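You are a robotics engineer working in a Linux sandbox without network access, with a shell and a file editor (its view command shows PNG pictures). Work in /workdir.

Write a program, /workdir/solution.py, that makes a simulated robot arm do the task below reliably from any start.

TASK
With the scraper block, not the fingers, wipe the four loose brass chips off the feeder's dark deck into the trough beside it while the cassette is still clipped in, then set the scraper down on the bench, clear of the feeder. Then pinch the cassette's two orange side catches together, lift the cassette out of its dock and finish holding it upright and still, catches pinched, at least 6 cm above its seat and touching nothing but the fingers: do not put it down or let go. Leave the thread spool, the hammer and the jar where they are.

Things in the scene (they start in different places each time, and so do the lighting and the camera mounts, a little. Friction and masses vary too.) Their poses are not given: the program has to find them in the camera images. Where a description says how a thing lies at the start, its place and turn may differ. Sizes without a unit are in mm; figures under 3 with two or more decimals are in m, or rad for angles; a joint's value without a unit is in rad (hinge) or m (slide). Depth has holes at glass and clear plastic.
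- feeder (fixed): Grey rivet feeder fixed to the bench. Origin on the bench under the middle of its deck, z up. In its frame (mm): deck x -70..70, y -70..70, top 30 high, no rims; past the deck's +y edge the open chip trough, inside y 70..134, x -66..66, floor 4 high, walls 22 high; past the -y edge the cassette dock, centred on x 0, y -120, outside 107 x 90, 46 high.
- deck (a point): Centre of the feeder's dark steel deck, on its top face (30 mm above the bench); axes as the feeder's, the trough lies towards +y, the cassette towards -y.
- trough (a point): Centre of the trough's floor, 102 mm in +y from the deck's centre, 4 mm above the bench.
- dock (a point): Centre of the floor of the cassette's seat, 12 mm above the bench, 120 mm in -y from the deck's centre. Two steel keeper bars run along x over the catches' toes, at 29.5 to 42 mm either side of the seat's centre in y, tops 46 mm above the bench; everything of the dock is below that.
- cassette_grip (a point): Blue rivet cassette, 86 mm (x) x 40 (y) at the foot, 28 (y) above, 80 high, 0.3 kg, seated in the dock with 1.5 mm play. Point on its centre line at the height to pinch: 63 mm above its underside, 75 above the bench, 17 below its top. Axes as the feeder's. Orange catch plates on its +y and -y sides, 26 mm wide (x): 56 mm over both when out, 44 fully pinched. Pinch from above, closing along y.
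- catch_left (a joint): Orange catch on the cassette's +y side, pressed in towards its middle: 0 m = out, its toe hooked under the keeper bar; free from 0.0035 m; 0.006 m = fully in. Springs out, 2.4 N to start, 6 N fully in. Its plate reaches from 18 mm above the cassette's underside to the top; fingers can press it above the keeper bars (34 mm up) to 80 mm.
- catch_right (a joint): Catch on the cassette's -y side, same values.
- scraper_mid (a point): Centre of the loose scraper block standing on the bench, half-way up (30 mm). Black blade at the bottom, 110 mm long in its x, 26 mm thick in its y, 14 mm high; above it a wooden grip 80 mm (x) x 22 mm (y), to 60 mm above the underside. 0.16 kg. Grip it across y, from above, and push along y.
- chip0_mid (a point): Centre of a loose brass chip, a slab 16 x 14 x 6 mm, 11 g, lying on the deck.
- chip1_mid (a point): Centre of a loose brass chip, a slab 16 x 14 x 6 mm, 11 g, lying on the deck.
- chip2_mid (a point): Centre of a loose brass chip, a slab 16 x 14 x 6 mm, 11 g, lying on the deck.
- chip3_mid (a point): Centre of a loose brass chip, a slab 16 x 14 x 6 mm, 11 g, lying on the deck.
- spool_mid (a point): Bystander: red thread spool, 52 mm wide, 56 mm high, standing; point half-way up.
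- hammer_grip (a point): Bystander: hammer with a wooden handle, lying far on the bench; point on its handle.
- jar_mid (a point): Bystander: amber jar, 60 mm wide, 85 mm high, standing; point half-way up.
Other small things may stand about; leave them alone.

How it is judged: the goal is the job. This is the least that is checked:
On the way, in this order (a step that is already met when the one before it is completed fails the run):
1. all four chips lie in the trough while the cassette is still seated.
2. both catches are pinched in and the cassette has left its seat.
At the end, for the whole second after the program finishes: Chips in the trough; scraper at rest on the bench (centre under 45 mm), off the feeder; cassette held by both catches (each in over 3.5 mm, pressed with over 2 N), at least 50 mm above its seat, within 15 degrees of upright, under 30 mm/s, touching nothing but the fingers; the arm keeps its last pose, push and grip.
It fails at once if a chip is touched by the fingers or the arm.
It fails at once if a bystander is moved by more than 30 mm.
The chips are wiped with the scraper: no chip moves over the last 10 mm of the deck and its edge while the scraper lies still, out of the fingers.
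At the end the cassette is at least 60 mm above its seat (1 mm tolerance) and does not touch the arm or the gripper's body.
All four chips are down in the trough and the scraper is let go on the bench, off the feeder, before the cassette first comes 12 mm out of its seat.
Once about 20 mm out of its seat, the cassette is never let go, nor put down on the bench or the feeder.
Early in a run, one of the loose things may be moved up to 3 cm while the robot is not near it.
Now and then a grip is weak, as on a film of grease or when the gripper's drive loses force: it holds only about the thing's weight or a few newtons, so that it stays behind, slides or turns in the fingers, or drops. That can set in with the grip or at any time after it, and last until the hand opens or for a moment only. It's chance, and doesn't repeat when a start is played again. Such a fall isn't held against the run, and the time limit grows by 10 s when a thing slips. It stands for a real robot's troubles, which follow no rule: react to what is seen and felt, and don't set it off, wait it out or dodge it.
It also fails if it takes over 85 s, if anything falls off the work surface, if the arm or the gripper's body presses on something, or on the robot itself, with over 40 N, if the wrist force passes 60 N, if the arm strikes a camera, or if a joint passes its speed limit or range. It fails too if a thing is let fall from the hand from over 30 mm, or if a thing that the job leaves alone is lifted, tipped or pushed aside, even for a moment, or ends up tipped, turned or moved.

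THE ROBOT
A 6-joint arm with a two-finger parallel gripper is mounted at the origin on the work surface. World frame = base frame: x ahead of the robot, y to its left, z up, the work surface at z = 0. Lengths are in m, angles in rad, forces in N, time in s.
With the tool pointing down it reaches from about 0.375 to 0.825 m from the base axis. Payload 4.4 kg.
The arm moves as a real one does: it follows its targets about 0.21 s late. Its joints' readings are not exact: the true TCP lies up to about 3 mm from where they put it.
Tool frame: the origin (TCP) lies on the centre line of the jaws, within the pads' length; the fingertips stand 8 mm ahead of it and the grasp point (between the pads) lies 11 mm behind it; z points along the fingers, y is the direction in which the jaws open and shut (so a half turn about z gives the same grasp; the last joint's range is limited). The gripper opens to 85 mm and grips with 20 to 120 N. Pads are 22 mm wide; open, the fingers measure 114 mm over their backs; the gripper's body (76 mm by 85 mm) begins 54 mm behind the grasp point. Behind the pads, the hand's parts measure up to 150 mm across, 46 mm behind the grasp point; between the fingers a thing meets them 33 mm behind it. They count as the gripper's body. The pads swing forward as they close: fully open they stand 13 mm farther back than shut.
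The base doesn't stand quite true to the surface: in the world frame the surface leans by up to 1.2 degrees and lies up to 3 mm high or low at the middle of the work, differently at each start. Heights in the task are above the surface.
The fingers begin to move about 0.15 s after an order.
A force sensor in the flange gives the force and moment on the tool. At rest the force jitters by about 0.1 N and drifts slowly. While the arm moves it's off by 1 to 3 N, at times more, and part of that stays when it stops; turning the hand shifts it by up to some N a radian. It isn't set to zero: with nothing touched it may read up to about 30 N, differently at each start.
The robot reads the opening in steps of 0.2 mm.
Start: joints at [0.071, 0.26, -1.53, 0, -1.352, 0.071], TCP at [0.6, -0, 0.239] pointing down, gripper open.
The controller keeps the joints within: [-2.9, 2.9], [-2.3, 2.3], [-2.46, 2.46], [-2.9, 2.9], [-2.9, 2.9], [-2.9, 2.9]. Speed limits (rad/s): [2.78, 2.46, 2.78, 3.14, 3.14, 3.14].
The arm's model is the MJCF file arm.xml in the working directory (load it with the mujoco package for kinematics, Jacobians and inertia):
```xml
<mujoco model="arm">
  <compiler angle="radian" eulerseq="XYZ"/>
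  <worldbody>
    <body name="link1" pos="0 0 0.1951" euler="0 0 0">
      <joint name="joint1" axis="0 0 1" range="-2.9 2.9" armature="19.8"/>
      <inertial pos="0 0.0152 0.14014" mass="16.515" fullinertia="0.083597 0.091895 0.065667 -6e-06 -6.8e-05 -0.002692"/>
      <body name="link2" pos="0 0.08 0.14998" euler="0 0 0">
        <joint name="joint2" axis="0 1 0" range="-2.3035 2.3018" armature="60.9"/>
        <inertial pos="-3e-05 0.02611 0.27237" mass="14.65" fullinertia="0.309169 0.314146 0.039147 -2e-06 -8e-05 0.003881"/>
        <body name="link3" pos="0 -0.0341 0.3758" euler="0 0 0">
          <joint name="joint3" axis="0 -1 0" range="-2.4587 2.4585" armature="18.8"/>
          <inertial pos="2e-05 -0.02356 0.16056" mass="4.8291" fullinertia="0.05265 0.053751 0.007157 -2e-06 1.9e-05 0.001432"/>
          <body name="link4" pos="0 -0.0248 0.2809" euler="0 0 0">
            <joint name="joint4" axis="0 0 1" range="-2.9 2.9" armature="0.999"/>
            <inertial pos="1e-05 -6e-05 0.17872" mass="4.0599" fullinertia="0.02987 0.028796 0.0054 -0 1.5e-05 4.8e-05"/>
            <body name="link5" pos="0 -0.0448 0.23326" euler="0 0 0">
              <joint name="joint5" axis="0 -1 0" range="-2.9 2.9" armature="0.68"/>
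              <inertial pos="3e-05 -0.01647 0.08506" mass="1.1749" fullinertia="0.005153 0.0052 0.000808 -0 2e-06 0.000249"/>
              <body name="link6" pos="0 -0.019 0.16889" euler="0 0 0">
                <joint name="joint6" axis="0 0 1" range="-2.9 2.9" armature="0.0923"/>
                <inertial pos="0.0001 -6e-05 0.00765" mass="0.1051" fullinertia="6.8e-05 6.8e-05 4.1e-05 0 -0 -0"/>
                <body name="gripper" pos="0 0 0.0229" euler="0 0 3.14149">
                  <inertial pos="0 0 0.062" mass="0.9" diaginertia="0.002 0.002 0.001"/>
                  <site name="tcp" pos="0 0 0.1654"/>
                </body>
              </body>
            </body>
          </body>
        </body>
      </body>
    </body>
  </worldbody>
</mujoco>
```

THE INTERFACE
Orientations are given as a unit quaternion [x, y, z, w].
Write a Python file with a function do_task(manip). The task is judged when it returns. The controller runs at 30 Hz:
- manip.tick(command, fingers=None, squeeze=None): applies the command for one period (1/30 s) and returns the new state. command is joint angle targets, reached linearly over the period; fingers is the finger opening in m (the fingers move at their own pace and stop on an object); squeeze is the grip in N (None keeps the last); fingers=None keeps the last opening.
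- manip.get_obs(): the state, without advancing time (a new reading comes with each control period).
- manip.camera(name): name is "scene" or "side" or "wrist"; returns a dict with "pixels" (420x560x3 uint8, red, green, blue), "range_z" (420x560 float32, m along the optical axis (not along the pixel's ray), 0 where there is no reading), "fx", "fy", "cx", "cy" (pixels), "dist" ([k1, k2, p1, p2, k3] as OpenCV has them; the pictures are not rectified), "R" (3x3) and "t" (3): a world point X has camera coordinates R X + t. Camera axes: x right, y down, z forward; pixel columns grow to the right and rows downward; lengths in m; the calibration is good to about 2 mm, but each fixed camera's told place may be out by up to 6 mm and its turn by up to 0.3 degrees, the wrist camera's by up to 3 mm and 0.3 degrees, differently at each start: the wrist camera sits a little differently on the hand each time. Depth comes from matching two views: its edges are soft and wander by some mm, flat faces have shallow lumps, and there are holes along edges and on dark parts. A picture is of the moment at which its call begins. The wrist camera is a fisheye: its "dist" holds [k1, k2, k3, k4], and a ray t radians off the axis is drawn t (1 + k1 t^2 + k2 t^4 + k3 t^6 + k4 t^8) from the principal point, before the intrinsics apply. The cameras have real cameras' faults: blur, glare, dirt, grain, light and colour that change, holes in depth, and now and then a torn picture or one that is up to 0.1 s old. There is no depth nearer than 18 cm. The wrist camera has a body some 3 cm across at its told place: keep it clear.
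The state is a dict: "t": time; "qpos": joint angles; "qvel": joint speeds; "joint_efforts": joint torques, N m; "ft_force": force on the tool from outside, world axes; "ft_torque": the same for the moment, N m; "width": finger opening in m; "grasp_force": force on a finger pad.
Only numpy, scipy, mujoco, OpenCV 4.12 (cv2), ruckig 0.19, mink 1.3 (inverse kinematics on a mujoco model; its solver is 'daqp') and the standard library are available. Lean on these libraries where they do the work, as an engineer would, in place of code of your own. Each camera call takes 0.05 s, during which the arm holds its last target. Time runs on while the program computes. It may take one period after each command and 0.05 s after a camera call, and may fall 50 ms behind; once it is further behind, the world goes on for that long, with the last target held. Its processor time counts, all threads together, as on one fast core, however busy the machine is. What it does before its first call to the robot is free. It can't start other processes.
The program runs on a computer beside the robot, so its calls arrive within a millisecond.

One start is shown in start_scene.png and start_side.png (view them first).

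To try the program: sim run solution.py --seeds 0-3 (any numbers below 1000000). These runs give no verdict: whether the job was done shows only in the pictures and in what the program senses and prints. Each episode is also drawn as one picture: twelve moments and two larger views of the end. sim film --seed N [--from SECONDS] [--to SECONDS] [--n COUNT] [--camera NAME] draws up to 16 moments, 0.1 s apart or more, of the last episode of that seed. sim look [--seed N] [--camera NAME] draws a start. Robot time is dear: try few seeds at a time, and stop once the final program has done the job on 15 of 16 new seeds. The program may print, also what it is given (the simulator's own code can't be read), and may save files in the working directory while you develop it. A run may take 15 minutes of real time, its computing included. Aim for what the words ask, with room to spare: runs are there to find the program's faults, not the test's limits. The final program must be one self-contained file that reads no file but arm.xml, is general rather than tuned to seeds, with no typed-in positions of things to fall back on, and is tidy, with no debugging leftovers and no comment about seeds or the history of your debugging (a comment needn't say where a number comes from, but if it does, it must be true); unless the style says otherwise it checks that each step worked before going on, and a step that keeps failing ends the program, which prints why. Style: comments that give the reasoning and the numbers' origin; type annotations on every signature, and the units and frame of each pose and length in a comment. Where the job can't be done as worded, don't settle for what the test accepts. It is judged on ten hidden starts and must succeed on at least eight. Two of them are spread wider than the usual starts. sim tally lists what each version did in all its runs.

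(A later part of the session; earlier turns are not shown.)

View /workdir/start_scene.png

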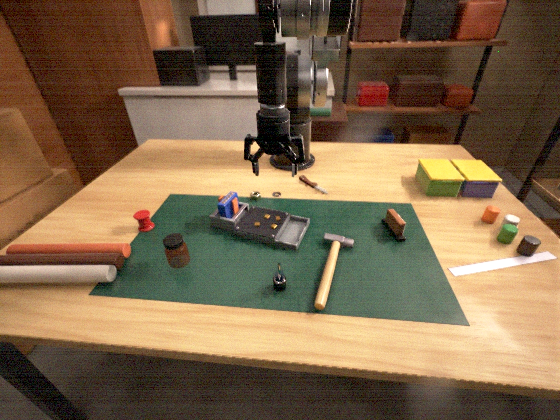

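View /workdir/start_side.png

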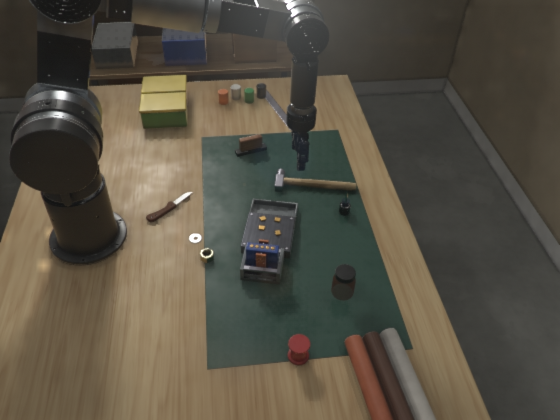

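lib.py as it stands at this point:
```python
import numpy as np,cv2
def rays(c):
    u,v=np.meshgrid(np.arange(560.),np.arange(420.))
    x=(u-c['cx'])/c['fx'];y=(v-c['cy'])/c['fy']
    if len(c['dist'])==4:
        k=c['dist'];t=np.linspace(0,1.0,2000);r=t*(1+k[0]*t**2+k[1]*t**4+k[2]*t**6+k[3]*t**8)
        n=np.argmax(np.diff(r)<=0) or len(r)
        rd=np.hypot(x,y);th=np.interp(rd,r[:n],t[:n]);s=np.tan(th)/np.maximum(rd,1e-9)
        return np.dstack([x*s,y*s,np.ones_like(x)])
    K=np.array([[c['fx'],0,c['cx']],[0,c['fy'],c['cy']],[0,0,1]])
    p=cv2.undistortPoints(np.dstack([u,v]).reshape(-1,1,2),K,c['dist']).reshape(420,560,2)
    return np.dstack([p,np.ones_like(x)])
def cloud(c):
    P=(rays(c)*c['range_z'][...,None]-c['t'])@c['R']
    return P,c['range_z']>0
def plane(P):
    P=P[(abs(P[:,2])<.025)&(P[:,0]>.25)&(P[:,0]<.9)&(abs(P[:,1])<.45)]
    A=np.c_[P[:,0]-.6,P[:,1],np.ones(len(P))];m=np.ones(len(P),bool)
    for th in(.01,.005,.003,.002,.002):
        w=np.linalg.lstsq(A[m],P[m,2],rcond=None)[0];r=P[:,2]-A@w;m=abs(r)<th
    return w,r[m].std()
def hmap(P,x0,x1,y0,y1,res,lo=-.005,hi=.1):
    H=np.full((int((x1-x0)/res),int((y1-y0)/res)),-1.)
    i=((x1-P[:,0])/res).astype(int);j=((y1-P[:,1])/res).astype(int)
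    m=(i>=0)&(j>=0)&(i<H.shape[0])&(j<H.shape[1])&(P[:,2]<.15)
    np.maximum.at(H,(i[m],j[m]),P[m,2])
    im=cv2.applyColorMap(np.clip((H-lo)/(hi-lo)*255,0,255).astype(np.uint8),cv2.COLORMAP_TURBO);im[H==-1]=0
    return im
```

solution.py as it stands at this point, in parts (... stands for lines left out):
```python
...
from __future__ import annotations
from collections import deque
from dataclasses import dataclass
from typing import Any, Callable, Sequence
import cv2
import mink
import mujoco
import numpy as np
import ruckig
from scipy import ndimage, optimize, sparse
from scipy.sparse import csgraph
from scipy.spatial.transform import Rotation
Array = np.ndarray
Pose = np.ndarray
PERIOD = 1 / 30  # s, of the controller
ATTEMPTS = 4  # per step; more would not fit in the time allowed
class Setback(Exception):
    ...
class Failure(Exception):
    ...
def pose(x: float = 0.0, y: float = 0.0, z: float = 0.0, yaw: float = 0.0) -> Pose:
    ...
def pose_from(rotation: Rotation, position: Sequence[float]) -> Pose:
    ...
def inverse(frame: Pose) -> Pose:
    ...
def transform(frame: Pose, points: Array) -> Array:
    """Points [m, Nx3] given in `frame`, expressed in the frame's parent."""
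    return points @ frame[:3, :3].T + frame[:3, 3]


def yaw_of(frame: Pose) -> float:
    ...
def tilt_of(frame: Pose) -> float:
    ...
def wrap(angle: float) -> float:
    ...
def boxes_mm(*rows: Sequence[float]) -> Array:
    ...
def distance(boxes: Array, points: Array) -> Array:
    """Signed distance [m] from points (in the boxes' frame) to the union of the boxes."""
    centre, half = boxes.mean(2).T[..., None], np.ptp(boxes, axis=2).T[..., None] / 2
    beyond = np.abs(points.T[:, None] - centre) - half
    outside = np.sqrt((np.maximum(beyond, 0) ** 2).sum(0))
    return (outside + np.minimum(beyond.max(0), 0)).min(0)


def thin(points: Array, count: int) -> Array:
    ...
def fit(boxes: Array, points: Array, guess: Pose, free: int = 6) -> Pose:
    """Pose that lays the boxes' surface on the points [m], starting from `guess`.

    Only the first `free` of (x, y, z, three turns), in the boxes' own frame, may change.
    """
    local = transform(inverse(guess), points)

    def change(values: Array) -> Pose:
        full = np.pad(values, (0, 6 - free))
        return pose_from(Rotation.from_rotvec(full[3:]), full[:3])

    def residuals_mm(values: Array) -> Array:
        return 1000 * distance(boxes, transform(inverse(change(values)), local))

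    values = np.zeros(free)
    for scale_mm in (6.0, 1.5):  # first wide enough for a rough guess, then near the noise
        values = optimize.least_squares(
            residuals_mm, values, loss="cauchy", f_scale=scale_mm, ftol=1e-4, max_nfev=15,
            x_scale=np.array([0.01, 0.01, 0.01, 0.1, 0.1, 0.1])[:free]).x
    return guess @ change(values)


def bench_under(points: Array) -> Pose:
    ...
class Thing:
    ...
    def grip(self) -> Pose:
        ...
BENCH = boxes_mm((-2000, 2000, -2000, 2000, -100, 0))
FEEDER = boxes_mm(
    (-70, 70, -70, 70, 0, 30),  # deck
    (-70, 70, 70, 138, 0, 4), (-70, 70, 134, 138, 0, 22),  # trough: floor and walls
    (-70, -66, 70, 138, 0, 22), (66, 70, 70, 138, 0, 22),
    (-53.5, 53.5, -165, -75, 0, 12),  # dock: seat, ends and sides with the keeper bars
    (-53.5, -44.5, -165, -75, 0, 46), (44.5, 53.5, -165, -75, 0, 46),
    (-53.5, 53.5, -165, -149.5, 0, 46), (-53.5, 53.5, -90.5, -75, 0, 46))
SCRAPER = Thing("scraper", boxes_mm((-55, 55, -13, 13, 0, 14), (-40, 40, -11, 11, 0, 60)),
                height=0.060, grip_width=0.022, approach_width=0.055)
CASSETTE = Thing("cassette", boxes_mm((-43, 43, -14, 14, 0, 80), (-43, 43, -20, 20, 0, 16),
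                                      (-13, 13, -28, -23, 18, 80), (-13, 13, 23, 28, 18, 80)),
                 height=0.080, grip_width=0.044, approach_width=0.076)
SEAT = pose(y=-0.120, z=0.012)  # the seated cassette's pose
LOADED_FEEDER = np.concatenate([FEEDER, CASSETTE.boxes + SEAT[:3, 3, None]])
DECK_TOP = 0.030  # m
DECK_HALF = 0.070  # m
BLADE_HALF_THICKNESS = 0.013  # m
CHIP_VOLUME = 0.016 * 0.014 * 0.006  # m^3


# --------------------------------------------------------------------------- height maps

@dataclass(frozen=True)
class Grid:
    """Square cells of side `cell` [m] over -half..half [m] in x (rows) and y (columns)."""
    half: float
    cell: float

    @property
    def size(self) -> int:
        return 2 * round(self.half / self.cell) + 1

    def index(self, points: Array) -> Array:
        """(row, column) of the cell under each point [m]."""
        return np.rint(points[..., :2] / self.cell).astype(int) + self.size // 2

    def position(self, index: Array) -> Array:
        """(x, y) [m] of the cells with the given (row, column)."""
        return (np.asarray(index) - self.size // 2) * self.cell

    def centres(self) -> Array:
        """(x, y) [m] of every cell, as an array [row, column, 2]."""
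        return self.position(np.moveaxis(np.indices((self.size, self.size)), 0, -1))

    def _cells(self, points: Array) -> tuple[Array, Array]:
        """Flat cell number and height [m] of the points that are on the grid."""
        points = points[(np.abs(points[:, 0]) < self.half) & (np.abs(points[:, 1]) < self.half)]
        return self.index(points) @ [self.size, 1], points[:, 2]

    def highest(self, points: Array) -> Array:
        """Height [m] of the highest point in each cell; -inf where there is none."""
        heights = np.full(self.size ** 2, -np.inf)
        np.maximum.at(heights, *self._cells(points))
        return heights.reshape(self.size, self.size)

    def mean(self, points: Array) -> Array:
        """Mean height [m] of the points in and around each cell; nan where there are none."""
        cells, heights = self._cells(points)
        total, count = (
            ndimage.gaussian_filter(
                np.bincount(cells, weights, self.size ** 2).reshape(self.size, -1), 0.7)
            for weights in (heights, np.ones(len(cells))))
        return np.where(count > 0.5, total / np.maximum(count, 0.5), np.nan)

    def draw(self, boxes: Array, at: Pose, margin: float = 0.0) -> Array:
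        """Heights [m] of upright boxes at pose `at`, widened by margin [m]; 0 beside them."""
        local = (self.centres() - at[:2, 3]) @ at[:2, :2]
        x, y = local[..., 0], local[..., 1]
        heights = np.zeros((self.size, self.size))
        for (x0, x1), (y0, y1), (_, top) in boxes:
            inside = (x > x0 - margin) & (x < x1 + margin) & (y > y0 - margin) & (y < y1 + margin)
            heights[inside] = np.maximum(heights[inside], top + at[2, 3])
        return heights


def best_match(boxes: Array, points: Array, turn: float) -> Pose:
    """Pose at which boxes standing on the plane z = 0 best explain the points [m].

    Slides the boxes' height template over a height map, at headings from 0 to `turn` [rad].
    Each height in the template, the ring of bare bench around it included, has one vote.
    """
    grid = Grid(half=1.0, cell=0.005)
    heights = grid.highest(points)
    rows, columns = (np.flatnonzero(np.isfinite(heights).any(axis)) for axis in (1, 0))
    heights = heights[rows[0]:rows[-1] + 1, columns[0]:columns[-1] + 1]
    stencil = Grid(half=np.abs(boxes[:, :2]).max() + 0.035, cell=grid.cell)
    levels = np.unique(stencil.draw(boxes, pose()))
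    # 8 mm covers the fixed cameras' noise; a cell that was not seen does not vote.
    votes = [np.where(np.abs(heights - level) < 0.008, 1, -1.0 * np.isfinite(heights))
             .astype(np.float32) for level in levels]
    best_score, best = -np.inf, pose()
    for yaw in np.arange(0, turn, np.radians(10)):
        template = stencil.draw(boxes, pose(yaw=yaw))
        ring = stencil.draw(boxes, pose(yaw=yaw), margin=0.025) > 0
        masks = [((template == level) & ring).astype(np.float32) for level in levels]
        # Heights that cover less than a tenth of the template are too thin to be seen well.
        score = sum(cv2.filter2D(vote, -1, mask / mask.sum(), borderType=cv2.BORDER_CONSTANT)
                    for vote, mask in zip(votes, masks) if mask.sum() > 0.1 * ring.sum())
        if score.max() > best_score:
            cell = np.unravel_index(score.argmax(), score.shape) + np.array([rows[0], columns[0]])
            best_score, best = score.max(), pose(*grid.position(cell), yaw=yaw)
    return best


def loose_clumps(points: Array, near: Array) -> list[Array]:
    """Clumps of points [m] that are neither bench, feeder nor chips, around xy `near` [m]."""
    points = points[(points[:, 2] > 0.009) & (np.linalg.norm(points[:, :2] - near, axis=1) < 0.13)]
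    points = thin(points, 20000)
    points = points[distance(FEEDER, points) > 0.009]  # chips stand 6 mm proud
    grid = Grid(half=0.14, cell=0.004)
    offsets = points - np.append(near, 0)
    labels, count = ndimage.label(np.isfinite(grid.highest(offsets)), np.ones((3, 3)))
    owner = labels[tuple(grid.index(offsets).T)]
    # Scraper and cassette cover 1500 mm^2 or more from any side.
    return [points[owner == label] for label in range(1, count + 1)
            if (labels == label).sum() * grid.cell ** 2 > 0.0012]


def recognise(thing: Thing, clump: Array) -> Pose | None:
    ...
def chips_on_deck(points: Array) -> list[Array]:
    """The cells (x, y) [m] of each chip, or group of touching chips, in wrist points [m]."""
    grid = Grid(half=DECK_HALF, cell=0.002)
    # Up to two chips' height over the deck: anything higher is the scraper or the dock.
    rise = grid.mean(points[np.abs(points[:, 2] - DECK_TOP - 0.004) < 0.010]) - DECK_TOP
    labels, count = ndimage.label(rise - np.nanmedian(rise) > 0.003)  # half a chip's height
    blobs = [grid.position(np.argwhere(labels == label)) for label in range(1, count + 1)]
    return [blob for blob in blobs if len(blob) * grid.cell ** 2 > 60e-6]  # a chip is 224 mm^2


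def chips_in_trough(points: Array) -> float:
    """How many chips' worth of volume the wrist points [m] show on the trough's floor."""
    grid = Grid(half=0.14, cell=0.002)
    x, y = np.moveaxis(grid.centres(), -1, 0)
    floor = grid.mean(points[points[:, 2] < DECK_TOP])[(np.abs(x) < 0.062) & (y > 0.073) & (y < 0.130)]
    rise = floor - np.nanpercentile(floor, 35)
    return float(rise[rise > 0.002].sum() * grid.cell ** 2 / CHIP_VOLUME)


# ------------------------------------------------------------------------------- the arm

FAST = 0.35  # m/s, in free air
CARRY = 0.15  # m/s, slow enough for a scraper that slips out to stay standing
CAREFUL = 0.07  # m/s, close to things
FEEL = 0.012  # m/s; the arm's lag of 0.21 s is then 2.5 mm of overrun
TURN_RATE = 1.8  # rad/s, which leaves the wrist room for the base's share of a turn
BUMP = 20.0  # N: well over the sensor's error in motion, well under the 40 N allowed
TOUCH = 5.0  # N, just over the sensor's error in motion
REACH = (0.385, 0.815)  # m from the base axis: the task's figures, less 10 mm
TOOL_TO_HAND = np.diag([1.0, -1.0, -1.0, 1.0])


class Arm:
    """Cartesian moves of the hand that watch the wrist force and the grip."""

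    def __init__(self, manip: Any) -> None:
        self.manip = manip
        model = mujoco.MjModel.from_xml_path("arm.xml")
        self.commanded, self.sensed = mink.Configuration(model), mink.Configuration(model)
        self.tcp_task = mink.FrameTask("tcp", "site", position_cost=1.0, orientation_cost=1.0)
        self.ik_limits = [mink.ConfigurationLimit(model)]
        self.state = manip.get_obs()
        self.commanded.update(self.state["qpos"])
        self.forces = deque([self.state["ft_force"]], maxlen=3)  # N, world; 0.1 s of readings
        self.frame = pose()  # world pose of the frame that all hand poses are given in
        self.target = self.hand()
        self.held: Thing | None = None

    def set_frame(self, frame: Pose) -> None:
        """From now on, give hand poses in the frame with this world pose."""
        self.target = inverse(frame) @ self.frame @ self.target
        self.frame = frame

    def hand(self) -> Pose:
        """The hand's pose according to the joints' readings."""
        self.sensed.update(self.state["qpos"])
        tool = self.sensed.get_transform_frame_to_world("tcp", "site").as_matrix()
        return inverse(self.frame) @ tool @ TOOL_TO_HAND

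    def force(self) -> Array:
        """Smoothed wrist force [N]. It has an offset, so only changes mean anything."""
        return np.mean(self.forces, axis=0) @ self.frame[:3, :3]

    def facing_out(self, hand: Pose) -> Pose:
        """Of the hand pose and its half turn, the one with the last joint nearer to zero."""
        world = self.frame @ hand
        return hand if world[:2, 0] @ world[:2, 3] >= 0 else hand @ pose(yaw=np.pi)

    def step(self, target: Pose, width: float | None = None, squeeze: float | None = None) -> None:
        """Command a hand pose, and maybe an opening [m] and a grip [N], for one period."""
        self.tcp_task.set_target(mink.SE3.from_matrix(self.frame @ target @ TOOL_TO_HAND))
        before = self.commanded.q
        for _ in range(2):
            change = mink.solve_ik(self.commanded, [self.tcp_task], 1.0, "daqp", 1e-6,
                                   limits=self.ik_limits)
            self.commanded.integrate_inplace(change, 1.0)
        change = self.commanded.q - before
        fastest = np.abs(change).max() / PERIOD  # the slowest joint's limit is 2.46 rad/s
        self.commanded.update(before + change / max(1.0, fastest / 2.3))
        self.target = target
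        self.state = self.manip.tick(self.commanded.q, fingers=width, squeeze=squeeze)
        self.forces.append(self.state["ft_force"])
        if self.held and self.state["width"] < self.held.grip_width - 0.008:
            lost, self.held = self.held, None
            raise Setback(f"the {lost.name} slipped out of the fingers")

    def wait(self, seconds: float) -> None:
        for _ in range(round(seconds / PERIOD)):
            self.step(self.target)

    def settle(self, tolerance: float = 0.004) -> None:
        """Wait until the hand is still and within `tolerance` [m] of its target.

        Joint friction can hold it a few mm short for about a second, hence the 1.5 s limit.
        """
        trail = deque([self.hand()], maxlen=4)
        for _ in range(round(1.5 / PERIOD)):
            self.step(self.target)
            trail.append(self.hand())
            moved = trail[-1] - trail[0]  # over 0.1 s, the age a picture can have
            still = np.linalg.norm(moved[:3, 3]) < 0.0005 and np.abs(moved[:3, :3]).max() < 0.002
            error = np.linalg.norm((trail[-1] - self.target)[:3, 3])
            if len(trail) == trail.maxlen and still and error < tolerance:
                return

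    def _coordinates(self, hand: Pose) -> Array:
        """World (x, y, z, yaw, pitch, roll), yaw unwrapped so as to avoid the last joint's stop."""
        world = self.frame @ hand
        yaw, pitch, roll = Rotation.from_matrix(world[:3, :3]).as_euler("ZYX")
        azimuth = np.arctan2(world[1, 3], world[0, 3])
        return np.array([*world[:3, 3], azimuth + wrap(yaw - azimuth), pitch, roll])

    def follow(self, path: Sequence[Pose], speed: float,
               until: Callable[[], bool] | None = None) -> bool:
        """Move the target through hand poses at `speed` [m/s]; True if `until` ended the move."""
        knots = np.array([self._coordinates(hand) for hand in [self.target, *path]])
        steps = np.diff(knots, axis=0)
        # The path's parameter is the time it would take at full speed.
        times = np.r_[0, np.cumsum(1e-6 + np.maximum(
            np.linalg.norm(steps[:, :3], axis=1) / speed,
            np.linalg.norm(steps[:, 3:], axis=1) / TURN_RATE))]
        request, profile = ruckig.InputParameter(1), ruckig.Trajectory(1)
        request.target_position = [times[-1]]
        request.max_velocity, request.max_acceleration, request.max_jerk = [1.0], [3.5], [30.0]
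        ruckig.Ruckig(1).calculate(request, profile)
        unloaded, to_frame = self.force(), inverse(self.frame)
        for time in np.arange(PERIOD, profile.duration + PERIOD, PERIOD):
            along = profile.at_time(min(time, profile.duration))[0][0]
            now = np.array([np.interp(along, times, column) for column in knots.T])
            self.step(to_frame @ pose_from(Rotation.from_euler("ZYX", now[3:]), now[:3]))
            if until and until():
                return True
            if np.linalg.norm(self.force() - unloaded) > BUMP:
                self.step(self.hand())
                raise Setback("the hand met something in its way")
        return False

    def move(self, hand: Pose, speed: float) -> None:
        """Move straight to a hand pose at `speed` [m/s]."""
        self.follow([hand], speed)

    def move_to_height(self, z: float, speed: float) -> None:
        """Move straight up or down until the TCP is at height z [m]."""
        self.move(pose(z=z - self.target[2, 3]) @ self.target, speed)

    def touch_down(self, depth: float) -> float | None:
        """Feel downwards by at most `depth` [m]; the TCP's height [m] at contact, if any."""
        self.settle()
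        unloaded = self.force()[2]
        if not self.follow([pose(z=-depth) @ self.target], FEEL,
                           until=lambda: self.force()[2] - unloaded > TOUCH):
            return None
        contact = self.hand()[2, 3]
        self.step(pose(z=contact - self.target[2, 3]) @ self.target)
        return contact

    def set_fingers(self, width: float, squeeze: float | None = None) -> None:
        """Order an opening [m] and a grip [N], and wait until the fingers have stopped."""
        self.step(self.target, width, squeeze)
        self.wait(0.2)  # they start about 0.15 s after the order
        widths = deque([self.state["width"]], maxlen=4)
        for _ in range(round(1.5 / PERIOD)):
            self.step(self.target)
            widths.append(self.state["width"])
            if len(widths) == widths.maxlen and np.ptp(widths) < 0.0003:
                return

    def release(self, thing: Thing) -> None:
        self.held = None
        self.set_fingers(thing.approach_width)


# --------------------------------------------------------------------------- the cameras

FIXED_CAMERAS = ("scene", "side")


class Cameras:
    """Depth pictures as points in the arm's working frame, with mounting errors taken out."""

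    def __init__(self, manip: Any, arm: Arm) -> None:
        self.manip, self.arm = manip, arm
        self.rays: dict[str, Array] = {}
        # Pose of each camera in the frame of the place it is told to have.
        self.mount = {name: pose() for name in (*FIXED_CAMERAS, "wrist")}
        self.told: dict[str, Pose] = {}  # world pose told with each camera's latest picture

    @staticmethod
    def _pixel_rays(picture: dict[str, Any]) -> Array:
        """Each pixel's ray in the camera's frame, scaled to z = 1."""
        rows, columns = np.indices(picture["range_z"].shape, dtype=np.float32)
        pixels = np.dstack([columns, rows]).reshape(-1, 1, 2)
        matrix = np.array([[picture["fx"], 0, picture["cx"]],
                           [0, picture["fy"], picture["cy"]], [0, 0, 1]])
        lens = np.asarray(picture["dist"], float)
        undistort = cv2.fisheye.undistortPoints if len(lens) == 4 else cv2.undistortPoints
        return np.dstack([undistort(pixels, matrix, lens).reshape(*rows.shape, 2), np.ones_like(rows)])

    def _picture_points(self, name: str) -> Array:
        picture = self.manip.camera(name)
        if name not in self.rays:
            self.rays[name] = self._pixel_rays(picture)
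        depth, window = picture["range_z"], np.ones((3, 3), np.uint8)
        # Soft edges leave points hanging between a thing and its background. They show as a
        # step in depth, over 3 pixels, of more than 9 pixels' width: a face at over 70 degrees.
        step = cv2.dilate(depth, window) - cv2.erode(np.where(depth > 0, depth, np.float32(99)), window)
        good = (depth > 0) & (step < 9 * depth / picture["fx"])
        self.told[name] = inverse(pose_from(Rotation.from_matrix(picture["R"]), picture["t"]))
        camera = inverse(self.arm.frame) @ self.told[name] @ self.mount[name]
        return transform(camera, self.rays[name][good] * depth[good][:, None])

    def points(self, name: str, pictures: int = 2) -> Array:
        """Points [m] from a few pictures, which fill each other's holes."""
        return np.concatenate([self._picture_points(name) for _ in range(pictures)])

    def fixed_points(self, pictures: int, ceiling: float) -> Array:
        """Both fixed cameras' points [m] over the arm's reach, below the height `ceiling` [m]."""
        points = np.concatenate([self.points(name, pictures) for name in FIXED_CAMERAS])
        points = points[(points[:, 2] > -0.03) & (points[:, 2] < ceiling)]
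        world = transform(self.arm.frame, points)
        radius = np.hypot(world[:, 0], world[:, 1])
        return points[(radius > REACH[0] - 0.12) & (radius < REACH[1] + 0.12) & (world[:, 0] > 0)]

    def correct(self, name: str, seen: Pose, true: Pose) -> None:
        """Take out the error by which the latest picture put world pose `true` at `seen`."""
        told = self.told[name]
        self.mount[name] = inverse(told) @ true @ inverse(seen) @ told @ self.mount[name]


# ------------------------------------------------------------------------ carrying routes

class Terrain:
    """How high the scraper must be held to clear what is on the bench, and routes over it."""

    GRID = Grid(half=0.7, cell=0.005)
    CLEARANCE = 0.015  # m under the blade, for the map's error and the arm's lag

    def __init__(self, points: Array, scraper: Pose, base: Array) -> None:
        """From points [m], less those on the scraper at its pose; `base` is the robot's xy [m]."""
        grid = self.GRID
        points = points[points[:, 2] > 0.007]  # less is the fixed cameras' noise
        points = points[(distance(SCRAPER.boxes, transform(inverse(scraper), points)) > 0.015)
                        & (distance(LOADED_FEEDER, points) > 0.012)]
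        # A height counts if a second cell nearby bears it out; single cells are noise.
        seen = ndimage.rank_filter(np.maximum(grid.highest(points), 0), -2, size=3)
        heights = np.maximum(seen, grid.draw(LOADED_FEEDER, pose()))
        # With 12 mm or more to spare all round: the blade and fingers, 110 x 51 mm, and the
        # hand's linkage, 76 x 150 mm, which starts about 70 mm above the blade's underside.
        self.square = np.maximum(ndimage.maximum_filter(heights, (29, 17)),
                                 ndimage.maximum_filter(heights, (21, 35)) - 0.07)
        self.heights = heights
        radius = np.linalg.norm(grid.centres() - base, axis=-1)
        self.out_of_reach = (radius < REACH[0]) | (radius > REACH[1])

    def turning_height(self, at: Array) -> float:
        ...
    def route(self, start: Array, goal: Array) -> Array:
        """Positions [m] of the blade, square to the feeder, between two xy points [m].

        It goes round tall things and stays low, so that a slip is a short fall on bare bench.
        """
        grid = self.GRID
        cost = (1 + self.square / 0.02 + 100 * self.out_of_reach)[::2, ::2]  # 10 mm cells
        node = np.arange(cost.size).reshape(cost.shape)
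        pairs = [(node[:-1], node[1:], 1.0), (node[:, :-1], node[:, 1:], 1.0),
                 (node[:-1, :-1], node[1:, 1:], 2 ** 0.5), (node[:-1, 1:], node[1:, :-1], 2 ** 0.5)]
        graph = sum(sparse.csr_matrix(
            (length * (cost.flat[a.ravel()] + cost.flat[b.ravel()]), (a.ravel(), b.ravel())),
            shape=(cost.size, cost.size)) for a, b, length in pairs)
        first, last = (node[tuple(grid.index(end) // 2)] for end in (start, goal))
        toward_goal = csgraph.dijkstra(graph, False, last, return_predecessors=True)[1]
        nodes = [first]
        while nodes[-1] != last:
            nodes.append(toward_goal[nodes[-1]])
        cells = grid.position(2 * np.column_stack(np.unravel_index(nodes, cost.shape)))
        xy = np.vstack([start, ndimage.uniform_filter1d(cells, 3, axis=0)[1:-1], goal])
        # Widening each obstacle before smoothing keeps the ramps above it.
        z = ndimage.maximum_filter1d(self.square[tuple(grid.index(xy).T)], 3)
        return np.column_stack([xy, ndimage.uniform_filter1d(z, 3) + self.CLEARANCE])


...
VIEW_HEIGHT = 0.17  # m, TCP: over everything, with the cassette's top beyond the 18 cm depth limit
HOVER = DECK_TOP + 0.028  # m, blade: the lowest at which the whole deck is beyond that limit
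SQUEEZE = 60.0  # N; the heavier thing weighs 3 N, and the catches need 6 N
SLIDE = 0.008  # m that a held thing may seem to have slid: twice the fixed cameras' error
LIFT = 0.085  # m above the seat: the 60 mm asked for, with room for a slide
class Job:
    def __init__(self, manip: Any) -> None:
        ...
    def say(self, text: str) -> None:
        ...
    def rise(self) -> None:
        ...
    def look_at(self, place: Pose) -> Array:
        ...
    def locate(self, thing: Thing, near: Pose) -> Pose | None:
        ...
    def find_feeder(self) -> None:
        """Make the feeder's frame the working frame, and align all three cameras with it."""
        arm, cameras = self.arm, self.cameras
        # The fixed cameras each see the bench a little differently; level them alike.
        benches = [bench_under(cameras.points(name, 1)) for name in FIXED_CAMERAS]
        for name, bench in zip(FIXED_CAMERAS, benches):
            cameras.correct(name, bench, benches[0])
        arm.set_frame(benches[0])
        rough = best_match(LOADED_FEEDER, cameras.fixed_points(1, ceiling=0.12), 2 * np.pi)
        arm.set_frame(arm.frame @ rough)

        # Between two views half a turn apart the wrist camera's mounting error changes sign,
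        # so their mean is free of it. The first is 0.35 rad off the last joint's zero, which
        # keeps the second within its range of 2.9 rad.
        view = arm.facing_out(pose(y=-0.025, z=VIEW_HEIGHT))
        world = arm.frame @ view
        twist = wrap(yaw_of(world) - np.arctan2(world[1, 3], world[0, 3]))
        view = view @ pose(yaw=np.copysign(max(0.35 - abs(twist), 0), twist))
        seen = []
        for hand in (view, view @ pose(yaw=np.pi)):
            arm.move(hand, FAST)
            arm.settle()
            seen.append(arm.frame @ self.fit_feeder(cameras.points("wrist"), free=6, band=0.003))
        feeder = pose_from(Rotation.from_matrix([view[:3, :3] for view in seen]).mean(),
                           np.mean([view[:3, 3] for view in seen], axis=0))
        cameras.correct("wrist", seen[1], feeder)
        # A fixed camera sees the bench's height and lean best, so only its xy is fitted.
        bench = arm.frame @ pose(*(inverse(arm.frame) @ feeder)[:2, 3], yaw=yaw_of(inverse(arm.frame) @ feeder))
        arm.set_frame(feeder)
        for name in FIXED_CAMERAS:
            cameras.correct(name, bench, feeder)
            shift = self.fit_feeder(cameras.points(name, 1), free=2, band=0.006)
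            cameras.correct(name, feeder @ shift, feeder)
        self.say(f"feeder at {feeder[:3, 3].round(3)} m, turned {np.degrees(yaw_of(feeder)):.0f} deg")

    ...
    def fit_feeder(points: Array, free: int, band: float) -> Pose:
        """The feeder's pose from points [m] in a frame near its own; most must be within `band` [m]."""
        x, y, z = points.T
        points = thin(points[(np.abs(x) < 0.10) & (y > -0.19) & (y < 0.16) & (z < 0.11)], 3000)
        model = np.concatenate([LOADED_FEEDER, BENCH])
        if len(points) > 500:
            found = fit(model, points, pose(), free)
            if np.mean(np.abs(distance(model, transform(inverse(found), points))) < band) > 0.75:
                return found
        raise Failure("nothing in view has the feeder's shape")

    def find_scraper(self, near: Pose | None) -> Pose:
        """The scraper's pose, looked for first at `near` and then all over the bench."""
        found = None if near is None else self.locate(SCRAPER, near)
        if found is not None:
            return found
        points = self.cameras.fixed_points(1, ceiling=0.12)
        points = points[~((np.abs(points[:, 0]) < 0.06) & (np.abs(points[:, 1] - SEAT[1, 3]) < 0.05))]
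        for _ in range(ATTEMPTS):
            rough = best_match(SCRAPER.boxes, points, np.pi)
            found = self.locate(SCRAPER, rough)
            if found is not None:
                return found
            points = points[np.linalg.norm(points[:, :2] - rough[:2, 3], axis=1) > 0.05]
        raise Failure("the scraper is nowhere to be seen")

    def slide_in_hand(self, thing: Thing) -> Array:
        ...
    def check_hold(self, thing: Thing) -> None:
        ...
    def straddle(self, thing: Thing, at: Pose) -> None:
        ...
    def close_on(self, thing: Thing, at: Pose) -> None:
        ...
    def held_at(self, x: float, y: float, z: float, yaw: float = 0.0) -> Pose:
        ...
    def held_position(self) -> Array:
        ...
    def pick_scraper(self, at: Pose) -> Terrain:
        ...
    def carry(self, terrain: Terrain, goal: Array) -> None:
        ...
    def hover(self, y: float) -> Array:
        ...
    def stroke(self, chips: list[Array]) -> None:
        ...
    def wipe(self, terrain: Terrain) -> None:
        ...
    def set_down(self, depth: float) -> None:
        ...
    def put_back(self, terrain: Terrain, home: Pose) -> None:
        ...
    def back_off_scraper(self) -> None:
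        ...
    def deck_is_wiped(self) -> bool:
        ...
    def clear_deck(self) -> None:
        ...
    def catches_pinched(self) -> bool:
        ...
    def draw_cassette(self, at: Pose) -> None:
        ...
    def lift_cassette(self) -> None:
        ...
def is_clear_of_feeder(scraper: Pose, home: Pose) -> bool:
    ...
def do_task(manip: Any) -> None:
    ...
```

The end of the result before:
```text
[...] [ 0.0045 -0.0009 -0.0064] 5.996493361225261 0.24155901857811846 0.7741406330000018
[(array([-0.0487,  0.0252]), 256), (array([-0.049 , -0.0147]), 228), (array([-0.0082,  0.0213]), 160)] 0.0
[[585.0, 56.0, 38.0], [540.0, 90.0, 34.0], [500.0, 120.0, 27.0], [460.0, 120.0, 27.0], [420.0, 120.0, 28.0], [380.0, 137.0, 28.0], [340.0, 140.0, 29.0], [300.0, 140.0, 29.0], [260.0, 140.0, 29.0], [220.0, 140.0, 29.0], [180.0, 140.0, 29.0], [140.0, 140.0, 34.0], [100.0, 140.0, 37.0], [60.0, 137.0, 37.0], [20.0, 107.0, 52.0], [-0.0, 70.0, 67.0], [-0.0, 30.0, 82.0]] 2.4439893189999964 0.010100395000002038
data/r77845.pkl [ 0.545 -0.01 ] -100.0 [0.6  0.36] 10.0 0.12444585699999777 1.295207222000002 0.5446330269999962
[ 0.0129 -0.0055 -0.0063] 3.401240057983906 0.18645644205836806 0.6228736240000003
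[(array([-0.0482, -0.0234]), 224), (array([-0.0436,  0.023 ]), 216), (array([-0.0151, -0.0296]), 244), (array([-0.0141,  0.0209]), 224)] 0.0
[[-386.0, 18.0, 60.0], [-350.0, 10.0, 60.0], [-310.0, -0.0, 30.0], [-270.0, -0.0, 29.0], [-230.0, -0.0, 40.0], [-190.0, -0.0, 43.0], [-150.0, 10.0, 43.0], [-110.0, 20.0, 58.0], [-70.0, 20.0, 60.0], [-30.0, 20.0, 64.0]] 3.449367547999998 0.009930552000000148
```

```bash
cd /workdir; python - <<'E'
s=open('solution.py').read()
s=s.replace("less than a tenth of the template","less than 3 % of the template").replace("mask.sum() > 0.1 * ring.sum()","mask.sum() > 0.03 * ring.sum()")
open('solution.py','w').write(s)
E
OMP_NUM_THREADS=1 python -m cProfile -s tottime off.py | head -60
```

```text
data/p0_1175_93625.pkl [ 0.5   -0.055] -10.000000000000004 [ 0.36  -0.325] 0.0 3.920947512 2.5206550299999995 0.8312848700000011
[ 0.0013 -0.0107  0.0012] -4.16087373153095 0.6551643445876428 0.45026181100000073
[(array([-0.0265,  0.0023]), 248), (array([-0.0155,  0.043 ]), 212), (array([0.0202, 0.0023]), 224), (array([0.0194, 0.0409]), 228)] 0.0
3965 None 0.32506833899999954
[[-72.0, -285.0, 15.0], [-30.0, -253.0, 15.0], [10.0, -250.0, 15.0], [50.0, -250.0, 15.0], [90.0, -240.0, 15.0], [130.0, -200.0, 15.0], [140.0, -160.0, 15.0], [140.0, -120.0, 15.0], [140.0, -80.0, 15.0], [140.0, -40.0, 15.0], [140.0, 0.0, 35.0], [110.0, 20.0, 45.0], [70.0, 20.0, 45.0], [30.0, 20.0, 45.0]] 0.41703779800000085 0.02172160299999959
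data/p1_1176_94841.pkl [ 0.57  -0.025] 20.0 [ 0.515 -0.385] 160.0 2.103303220999999 2.0484370530000007 0.6770448989999984
[0.0052 0.0032 0.0021] -4.6232851055951425 0.35375214551290496 0.6423015230000004
[(array([-0.0285,  0.0393]), 220), (array([-0.0212, -0.0058]), 228), (array([0.019 , 0.0047]), 216), (array([0.0248, 0.0369]), 264)] 0.034827784650744466
4477 (array([-0.0004, -0.1198,  0.0119]), np.float64(-0.2270454966962647), 0.0) 0.06786462200000187
[[-153.0, -336.0, 24.0], [-160.0, -300.0, 24.0], [-160.0, -260.0, 24.0], [-140.0, -220.0, 15.0], [-140.0, -180.0, 15.0], [-140.0, -140.0, 15.0], [-140.0, -100.0, 15.0], [-140.0, -60.0, 15.0], [-140.0, -20.0, 15.0], [-130.0, 17.0, 45.0], [-90.0, 20.0, 45.0], [-50.0, 20.0, 45.0], [-10.0, 20.0, 45.0]] 0.12610510200000036 0.018448908999999958
data/r76627.pkl [0.47 0.14] -10.000000000000004 [ 0.39 -0.45] 20.0 0.7645020609999982 2.3131008090000016 0.7741985390000004
[ 0.0093 -0.0057 -0.0067] -4.3039631737592075 0.2792936666102123 0.547501147000002
[(array([-0.0151,  0.047 ]), 240), (array([0.0213, 0.0063]), 160), (array([0.0247, 0.0471]), 260)] 0.00698314325399278
2465 (array([-0.0001, -0.1182,  0.0118]), np.float64(178.98013681968413), 0.0) 0.05591371200000239
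[[59.0, -587.0, 37.0], [60.0, -550.0, 37.0], [63.0, -510.0, 36.0], [90.0, -470.0, 29.0], [90.0, -430.0, 27.0], [117.0, -390.0, 27.0], [120.0, -350.0, 27.0], [123.0, -310.0, 28.0], [130.0, -270.0, 29.0], [130.0, -230.0, 29.0], [130.0, -190.0, 29.0], [133.0, -150.0, 29.0], [140.0, -110.0, 29.0], [140.0, -70.0, 29.0], [137.0, -30.0, 49.0], [100.0, -3.0, 59.0], [60.0, 0.0, 59.0], [20.0, 3.0, 61.0]] 1.706175021 0.010964854000000912
data/r77845.pkl [ 0.545 -0.015] -10.000000000000004 [0.605 0.365] 10.0 0.1386982209999985 2.021398099999999 0.5913865700000009
[-0.005  -0.001  -0.0067] 1.635903438299991 0.41898277670398737 0.5647519510000016
[(array([-0.0315,  0.0074]), 252), (array([-0.0264,  0.0401]), 236), (array([0.0189, 0.0078]), 232), (array([0.0202, 0.0373]), 232)] 0.07983021451741233
3183 None 0.45039154499999867
[[9.0, 386.0, 31.0], [-10.0, 340.0, 30.0], [-37.0, 300.0, 33.0], [-40.0, 260.0, 31.0], [-40.0, 220.0, 31.0], [-33.0, 180.0, 36.0], [-20.0, 140.0, 37.0], [0.0, 100.0, 54.0], [0.0, 60.0, 60.0], [0.0, 25.0, 61.0]] 5.937481793 0.010568093000003387
         908654 function calls (889785 primitive calls) in 40.094 seconds

   Ordered by: internal time

   ncalls  tottime  percall  cumtime  percall filename:lineno(function)
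      936   12.468    0.013   12.468    0.013 {filter2D}
     1502    9.121    0.006   11.488    0.008 solution.py:89(distance)
     1552    5.118    0.003    5.118    0.003 solution.py:64(transform)
    15365    2.403    0.000    2.403    0.000 {method 'reduce' of 'numpy.ufunc' objects}
        8    1.399    0.175    4.413    0.552 solution.py:518(fixed_points)
        4    1.312    0.328    1.312    0.328 {built-in method _pickle.load}
       36    0.805    0.022    7.601    0.211 solution.py:501(_picture_points)
       24    0.716    0.030    0.716    0.030 _shape_base_impl.py:676(dstack)
        8    0.537    0.067    0.537    0.067 {undistortPoints}
        4    0.529    0.132    0.592    0.148 solution.py:313(chips_in_trough)
  110/107    0.371    0.003    0.381    0.004 {built-in method _imp.create_dynamic}
      444    0.363    0.001    0.476    0.001 solution.py:223(draw)
     1090    0.359    0.000    0.359    0.000 {method 'read' of '_io.BufferedReader' objects}
      223    0.336    0.002    0.336    0.002 numeric.py:247(ones_like)
      586    0.203    0.000    0.203    0.000 {built-in method marshal.loads}
   110/90    0.165    0.002    0.433    0.005 {built-in method _imp.exec_dynamic}
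      468    0.165    0.000    0.172    0.000 numeric.py:1779(indices)
       82    0.109    0.001    0.109    0.001 {built-in method posix.listdir}
    614/1    0.087    0.000   40.203   40.203 {built-in method builtins.exec}
      220    0.080    0.000   12.705    0.058 {built-in method builtins.sum}
     1490    0.077    0.000    0.306    0.000 solution.py:109(change)
       43    0.072    0.002    0.072    0.002 {built-in method builtins.compile}
       24    0.066    0.003    0.096    0.004 solution.py:203(_cells)
     1618    0.058    0.000    0.098    0.000 _linalg.py:557(inv)
     1091    0.057    0.000    0.057    0.000 {built-in method _io.open_code}
     1542    0.055    0.000    0.086    0.000 solution.py:53(pose_from)
       32    0.053    0.002    7.654    0.239 solution.py:514(points)
    20832    0.052    0.000    0.052    0.000 {method 'startswith' of 'str' objects}
     1152    0.048    0.000   12.584    0.011 solution.py:255(<genexpr>)
        8    0.047    0.006    0.085    0.011 solution.py:124(bench_under)
      187    0.047    0.000    0.081    0.000 _decomp_svd.py:16(svd)
      423    0.046    0.000    0.064    0.000 _differentiable_functions.py:677(_update_x)
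      211    0.044    0.000    3.024    0.014 _numdiff.py:663(_dense_difference)
     3083    0.043    0.000    0.043    0.000 {built-in method posix.stat}
       36    0.042    0.001    0.042    0.001 {dilate}
```

```bash
cd /workdir; python - <<'E'
s=open('solution.py').read()
def rep(a,b):
    global s
    assert s.count(a)==1,(s.count(a),a); s=s.replace(a,b)
rep('''    centre, half = boxes.mean(2).T[..., None], np.ptp(boxes, axis=2).T[..., None] / 2
    beyond = np.abs(points.T[:, None] - centre) - half
    outside = np.sqrt((np.maximum(beyond, 0) ** 2).sum(0))
    return (outside + np.minimum(beyond.max(0), 0)).min(0)
''','''    columns, nearest = np.ascontiguousarray(points.T), np.full(len(points), np.inf)
    for centre, size in zip(boxes.mean(2, keepdims=True), np.diff(boxes)):
        beyond = np.abs(columns - centre) - size / 2
        outside = np.sqrt((np.maximum(beyond, 0) ** 2).sum(0))
        nearest = np.minimum(nearest, outside + np.minimum(beyond.max(0), 0))
    return nearest
''')
rep('''    return points @ frame[:3, :3].T + frame[:3, 3]
''','''    frame = frame.astype(points.dtype)  # camera points stay single precision, for speed
    result = points @ frame[:3, :3].T
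    result += frame[:3, 3]
    return result
''')
rep("local = transform(inverse(guess), points)\n","local = transform(inverse(guess), points.astype(float))\n")
a=s.index("@dataclass(frozen=True)\nclass Grid"); b=s.index("    def highest(")
s=s[:a]+'''class Grid:
    """Square cells of side `cell` [m] from corner `low` to `high` (x, y) [m]; rows run along x."""

    def __init__(self, low: Sequence[float], high: Sequence[float], cell: float) -> None:
        self.low, self.cell = np.array(low, float), cell
        self.shape = tuple(self.index(np.array(high)) + 1)

    def index(self, points: Array) -> Array:
        """(row, column) of the cell under each point [m]."""
        return np.rint((points[..., :2] - self.low) / self.cell).astype(int)

    def position(self, index: Array) -> Array:
        """(x, y) [m] of the cells with the given (row, column)."""
        return self.low + np.asarray(index) * self.cell

    def centres(self) -> Array:
        """(x, y) [m] of every cell, as an array [row, column, 2]."""
        return self.position(np.moveaxis(np.indices(self.shape), 0, -1))

    def _cells(self, points: Array) -> tuple[Array, Array]:
        """Flat cell number and height [m] of the points that are on the grid."""
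        rows, columns = self.index(points).T
        inside = (rows >= 0) & (rows < self.shape[0]) & (columns >= 0) & (columns < self.shape[1])
        return (rows * self.shape[1] + columns)[inside], points[inside, 2].astype(float)

'''+s[b:]
rep("np.full(self.size ** 2, -np.inf)","np.full(np.prod(self.shape), -np.inf)")
rep("heights.reshape(self.size, self.size)","heights.reshape(self.shape)")
rep("np.bincount(cells, weights, self.size ** 2).reshape(self.size, -1)","np.bincount(cells, weights, np.prod(self.shape)).reshape(self.shape)")
rep("np.zeros((self.size, self.size))","np.zeros(self.shape)")
rep("def best_match(boxes: Array, points: Array, turn: float)","def best_match(boxes: Array, points: Array, turn: float, cell: float)")
rep("over a height map, at headings from 0 to `turn` [rad].\n    Each","over a height map with cells of side `cell` [m], at\n    headings from 0 to `turn` [rad]. Each")
rep("the ring of bare bench around it included, has one vote.","the ring of bare bench\n    around it included, has one vote.")
rep('''    grid = Grid(half=1.0, cell=0.005)
    heights = grid.highest(points)
    rows, columns = (np.flatnonzero(np.isfinite(heights).any(axis)) for axis in (1, 0))
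    heights = heights[rows[0]:rows[-1] + 1, columns[0]:columns[-1] + 1]
    stencil = Grid(half=np.abs(boxes[:, :2]).max() + 0.035, cell=grid.cell)
''','''    grid = Grid(points[:, :2].min(0), points[:, :2].max(0), cell)
    heights = grid.highest(points)
    half = cell * np.ceil((np.abs(boxes[:, :2]).max() + 0.035) / cell)
    stencil = Grid((-half, -half), (half, half), cell)
''')
rep('''            cell = np.unravel_index(score.argmax(), score.shape) + np.array([rows[0], columns[0]])
            best_score, best = score.max(), pose(*grid.position(cell), yaw=yaw)''','''            x, y = grid.position(np.unravel_index(score.argmax(), score.shape))
            best_score, best = score.max(), pose(x, y, yaw=yaw)''')
rep('''    grid = Grid(half=0.14, cell=0.004)
    offsets = points - np.append(near, 0)
    labels, count = ndimage.label(np.isfinite(grid.highest(offsets)), np.ones((3, 3)))
    owner = labels[tuple(grid.index(offsets).T)]''','''    grid = Grid(near - 0.14, near + 0.14, cell=0.004)
    labels, count = ndimage.label(np.isfinite(grid.highest(points)), np.ones((3, 3)))
    owner = labels[tuple(grid.index(points).T)]''')
rep("Grid(half=DECK_HALF, cell=0.002)","Grid((-DECK_HALF, -DECK_HALF), (DECK_HALF, DECK_HALF), cell=0.002)")
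rep('''    grid = Grid(half=0.14, cell=0.002)
    x, y = np.moveaxis(grid.centres(), -1, 0)
    floor = grid.mean(points[points[:, 2] < DECK_TOP])[(np.abs(x) < 0.062) & (y > 0.073) & (y < 0.130)]
''','''    grid = Grid((-0.061, 0.074), (0.061, 0.130), cell=0.002)  # short of the walls' soft edges
    floor = grid.mean(points[points[:, 2] < DECK_TOP])
''')
rep("    GRID = Grid(half=0.7, cell=0.005)\n","")
rep('''    def __init__(self, points: Array, scraper: Pose, base: Array) -> None:
        """From points [m], less those on the scraper at its pose; `base` is the robot's xy [m]."""
        grid = self.GRID
        points = points[points[:, 2] > 0.007]  # less is the fixed cameras' noise
''','''    def __init__(self, points: Array, scraper: Pose, base: Array) -> None:
        """From points [m], less those on the scraper at its pose; `base` is the robot's xy [m]."""
        self.grid = grid = Grid(points[:, :2].min(0), points[:, :2].max(0), cell=0.005)
        points = points[points[:, 2] > 0.009]  # less is the fixed cameras' noise
''')
s=s.replace("        grid = self.GRID\n","        grid = self.grid\n").replace("self.GRID","self.grid")
rep("ceiling=0.12), 2 * np.pi)","ceiling=0.12), 2 * np.pi, 0.008)")
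rep("points, np.pi)","points, np.pi, 0.005)")
rep('''        points = np.concatenate([self.points(name, pictures) for name in FIXED_CAMERAS])
        points = points[(points[:, 2] > -0.03) & (points[:, 2] < ceiling)]
        world = transform(self.arm.frame, points)
        radius = np.hypot(world[:, 0], world[:, 1])
        return points[(radius > REACH[0] - 0.12) & (radius < REACH[1] + 0.12) & (world[:, 0] > 0)]
''','''        base, kept = inverse(self.arm.frame)[:3, 3], []
        for name in FIXED_CAMERAS * pictures:
            points = self._picture_points(name)
            points = points[(points[:, 2] > -0.03) & (points[:, 2] < ceiling)]
            radius = np.hypot(points[:, 0] - base[0], points[:, 1] - base[1])
            kept.append(points[(radius > REACH[0] - 0.12) & (radius < REACH[1] + 0.12)])
        return np.concatenate(kept)
''')
rep("(z < 0.11)], 3000)","(z < 0.11)], 2000)")
rep('''            if np.mean(np.abs(distance(model, transform(inverse(found), points))) < band) > 0.75:
''','''            local = transform(inverse(found), points)
            on_surface = np.abs(distance(model, local)) < band
            # The deck is square: only the dock and the cassette vouch for the heading.
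            tall = local[:, 2] > DECK_TOP + 0.012
            if on_surface.mean() > 0.75 and np.sum(on_surface & tall) > 0.03 * len(points):
''')
open('solution.py','w').write(s)
E
sed -i 's/2 \* np.pi)/2*np.pi,.008)/; s/P,np.pi)/P,np.pi,.005)/' off.py
cat >> off.py <<'E'
from lib import hmap
import cv2
m.i['wrist']=5;W=cameras.points('wrist',1)
for c in S.loose_clumps(W,S.SEAT[:2,3]):
    r=S.recognise(S.CASSETTE,c);print(len(c),r)
    f=S.fit(S.CASSETTE.boxes,S.thin(c,700),S.SEAT);L=S.transform(S.inverse(f),c);d=S.distance(S.CASSETTE.boxes,L);print(f,(abs(d)<.0025).mean())
    im=np.zeros((600,1500,3),np.uint8)
    for p,e in zip(L,d):
        col=(0,255,0) if abs(e)<.0025 else (0,0,255)
        for k,(a,b) in enumerate(((p[1],p[2]-.04),(p[0],p[2]-.04),(p[1],p[0]))): cv2.circle(im,(int(250+500*k+a*5000),int(300-b*5000)),1,col)
    cv2.imwrite('v0.png',im);break
E
OMP_NUM_THREADS=1 python off.py
```

View /workdir/v0.png

```text
data/p0_1175_93625.pkl [ 0.4991 -0.0518] -10.000000000000004 [ 0.3621 -0.3268] 0.0 1.1660042270000006 1.679146941 1.3180604299999992
[ 0.0027 -0.0136  0.0013] -4.170168978592749 0.6581702125114441 0.12681786799999983
[(array([-0.0263,  0.0022]), 244), (array([-0.0155,  0.043 ]), 212), (array([0.0202, 0.0023]), 224), (array([0.0194, 0.0409]), 228)] 0.0
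3965 None 0.16161640800000043
[[-69.0, -287.0, 15.0], [-31.0, -248.0, 15.0], [9.0, -238.0, 15.0], [49.0, -238.0, 15.0], [89.0, -225.0, 15.0], [129.0, -198.0, 46.0], [149.0, -158.0, 15.0], [149.0, -118.0, 15.0], [149.0, -78.0, 15.0], [149.0, -38.0, 15.0], [149.0, 2.0, 25.0], [119.0, 22.0, 45.0], [79.0, 22.0, 45.0], [39.0, 22.0, 45.0], [0.0, 25.0, 45.0]] 0.19205263599999967 0.036577444000000625
data/p1_1176_94841.pkl [ 0.5875 -0.0211] 10.0 [ 0.5175 -0.3831] 160.0 0.8172827209999998 1.5229514490000007 1.0562522090000002
[-0.0118  0.0036  0.002 ] 4.58611231938027 0.31136224484569514 0.09771084600000002
[(array([-0.0304,  0.0385]), 228), (array([-0.0229, -0.0064]), 240), (array([0.017 , 0.0049]), 212), (array([0.023, 0.037]), 256)] 0.036988055014329474
4482 (array([-0.0002, -0.1198,  0.0121]), np.float64(0.5594875772379223), 0.0) 0.018540988999999897
[[-147.0, -337.0, 25.0], [-155.0, -302.0, 25.0], [-155.0, -262.0, 25.0], [-145.0, -222.0, 15.0], [-145.0, -182.0, 15.0], [-145.0, -142.0, 15.0], [-145.0, -102.0, 15.0], [-145.0, -62.0, 15.0], [-145.0, -22.0, 15.0], [-135.0, 15.0, 45.0], [-95.0, 18.0, 45.0], [-55.0, 18.0, 45.0], [-15.0, 18.0, 45.0]] 0.06830783499999882 0.022262144000000816
data/r76627.pkl [0.4702 0.1397] -10.000000000000004 [ 0.3922 -0.4503] 20.0 0.14304837899999967 2.2589997739999994 1.3539471479999996
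[ 0.0091 -0.0054 -0.0067] -4.332540786159369 0.2888742185183769 0.12005369099999896
[(array([-0.0151,  0.047 ]), 240), (array([0.0212, 0.0065]), 156), (array([0.0247, 0.0471]), 260)] 0.0
2463 (array([-0.0001, -0.1157,  0.0122]), np.float64(-0.29520811612095077), 0.0) 0.051422788
[[61.0, -586.0, 37.0], [102.0, -545.0, 37.0], [122.0, -505.0, 28.0], [122.0, -465.0, 28.0], [122.0, -425.0, 28.0], [122.0, -385.0, 27.0], [122.0, -345.0, 27.0], [125.0, -305.0, 29.0], [132.0, -265.0, 29.0], [132.0, -225.0, 29.0], [132.0, -185.0, 29.0], [138.0, -145.0, 29.0], [142.0, -105.0, 40.0], [112.0, -65.0, 61.0], [72.0, -25.0, 60.0], [32.0, -1.0, 61.0]] 0.09380018299999904 0.01707032499999883
data/r77845.pkl [ 0.5437 -0.0131] -10.000000000000004 [0.6057 0.3639] 10.0 0.11296447099999796 1.7513182650000019 1.7431634329999994
[-0.0032 -0.0024 -0.0066] 1.5663877333550726 0.3771023333618922 0.15145921400000262
[(array([-0.0321,  0.0069]), 252), (array([-0.0267,  0.0401]), 244), (array([0.0185, 0.0076]), 228), (array([0.0199, 0.0374]), 228)] 0.012893200589404321
3187 None 0.3909963389999973
[[9.0, 384.0, 31.0], [-12.0, 343.0, 29.0], [-32.0, 303.0, 34.0], [-42.0, 263.0, 30.0], [-42.0, 223.0, 32.0], [-32.0, 183.0, 37.0], [-22.0, 143.0, 37.0], [-2.0, 103.0, 53.0], [-2.0, 63.0, 60.0], [0.0, 25.0, 61.0]] 0.19619706499999978 0.023841447000002347
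3449 [[ 1.     -0.0054  0.      0.0003]
 [ 0.0054  1.      0.     -0.1173]
 [ 0.      0.      1.      0.0122]
 [ 0.      0.      0.      1.    ]]
[[ 0.9999 -0.0073  0.0101 -0.0006]
 [ 0.0071  0.9997  0.0246 -0.12  ]
 [-0.0103 -0.0245  0.9996  0.0121]
 [ 0.      0.      0.      1.    ]] 0.9785445056538127
```

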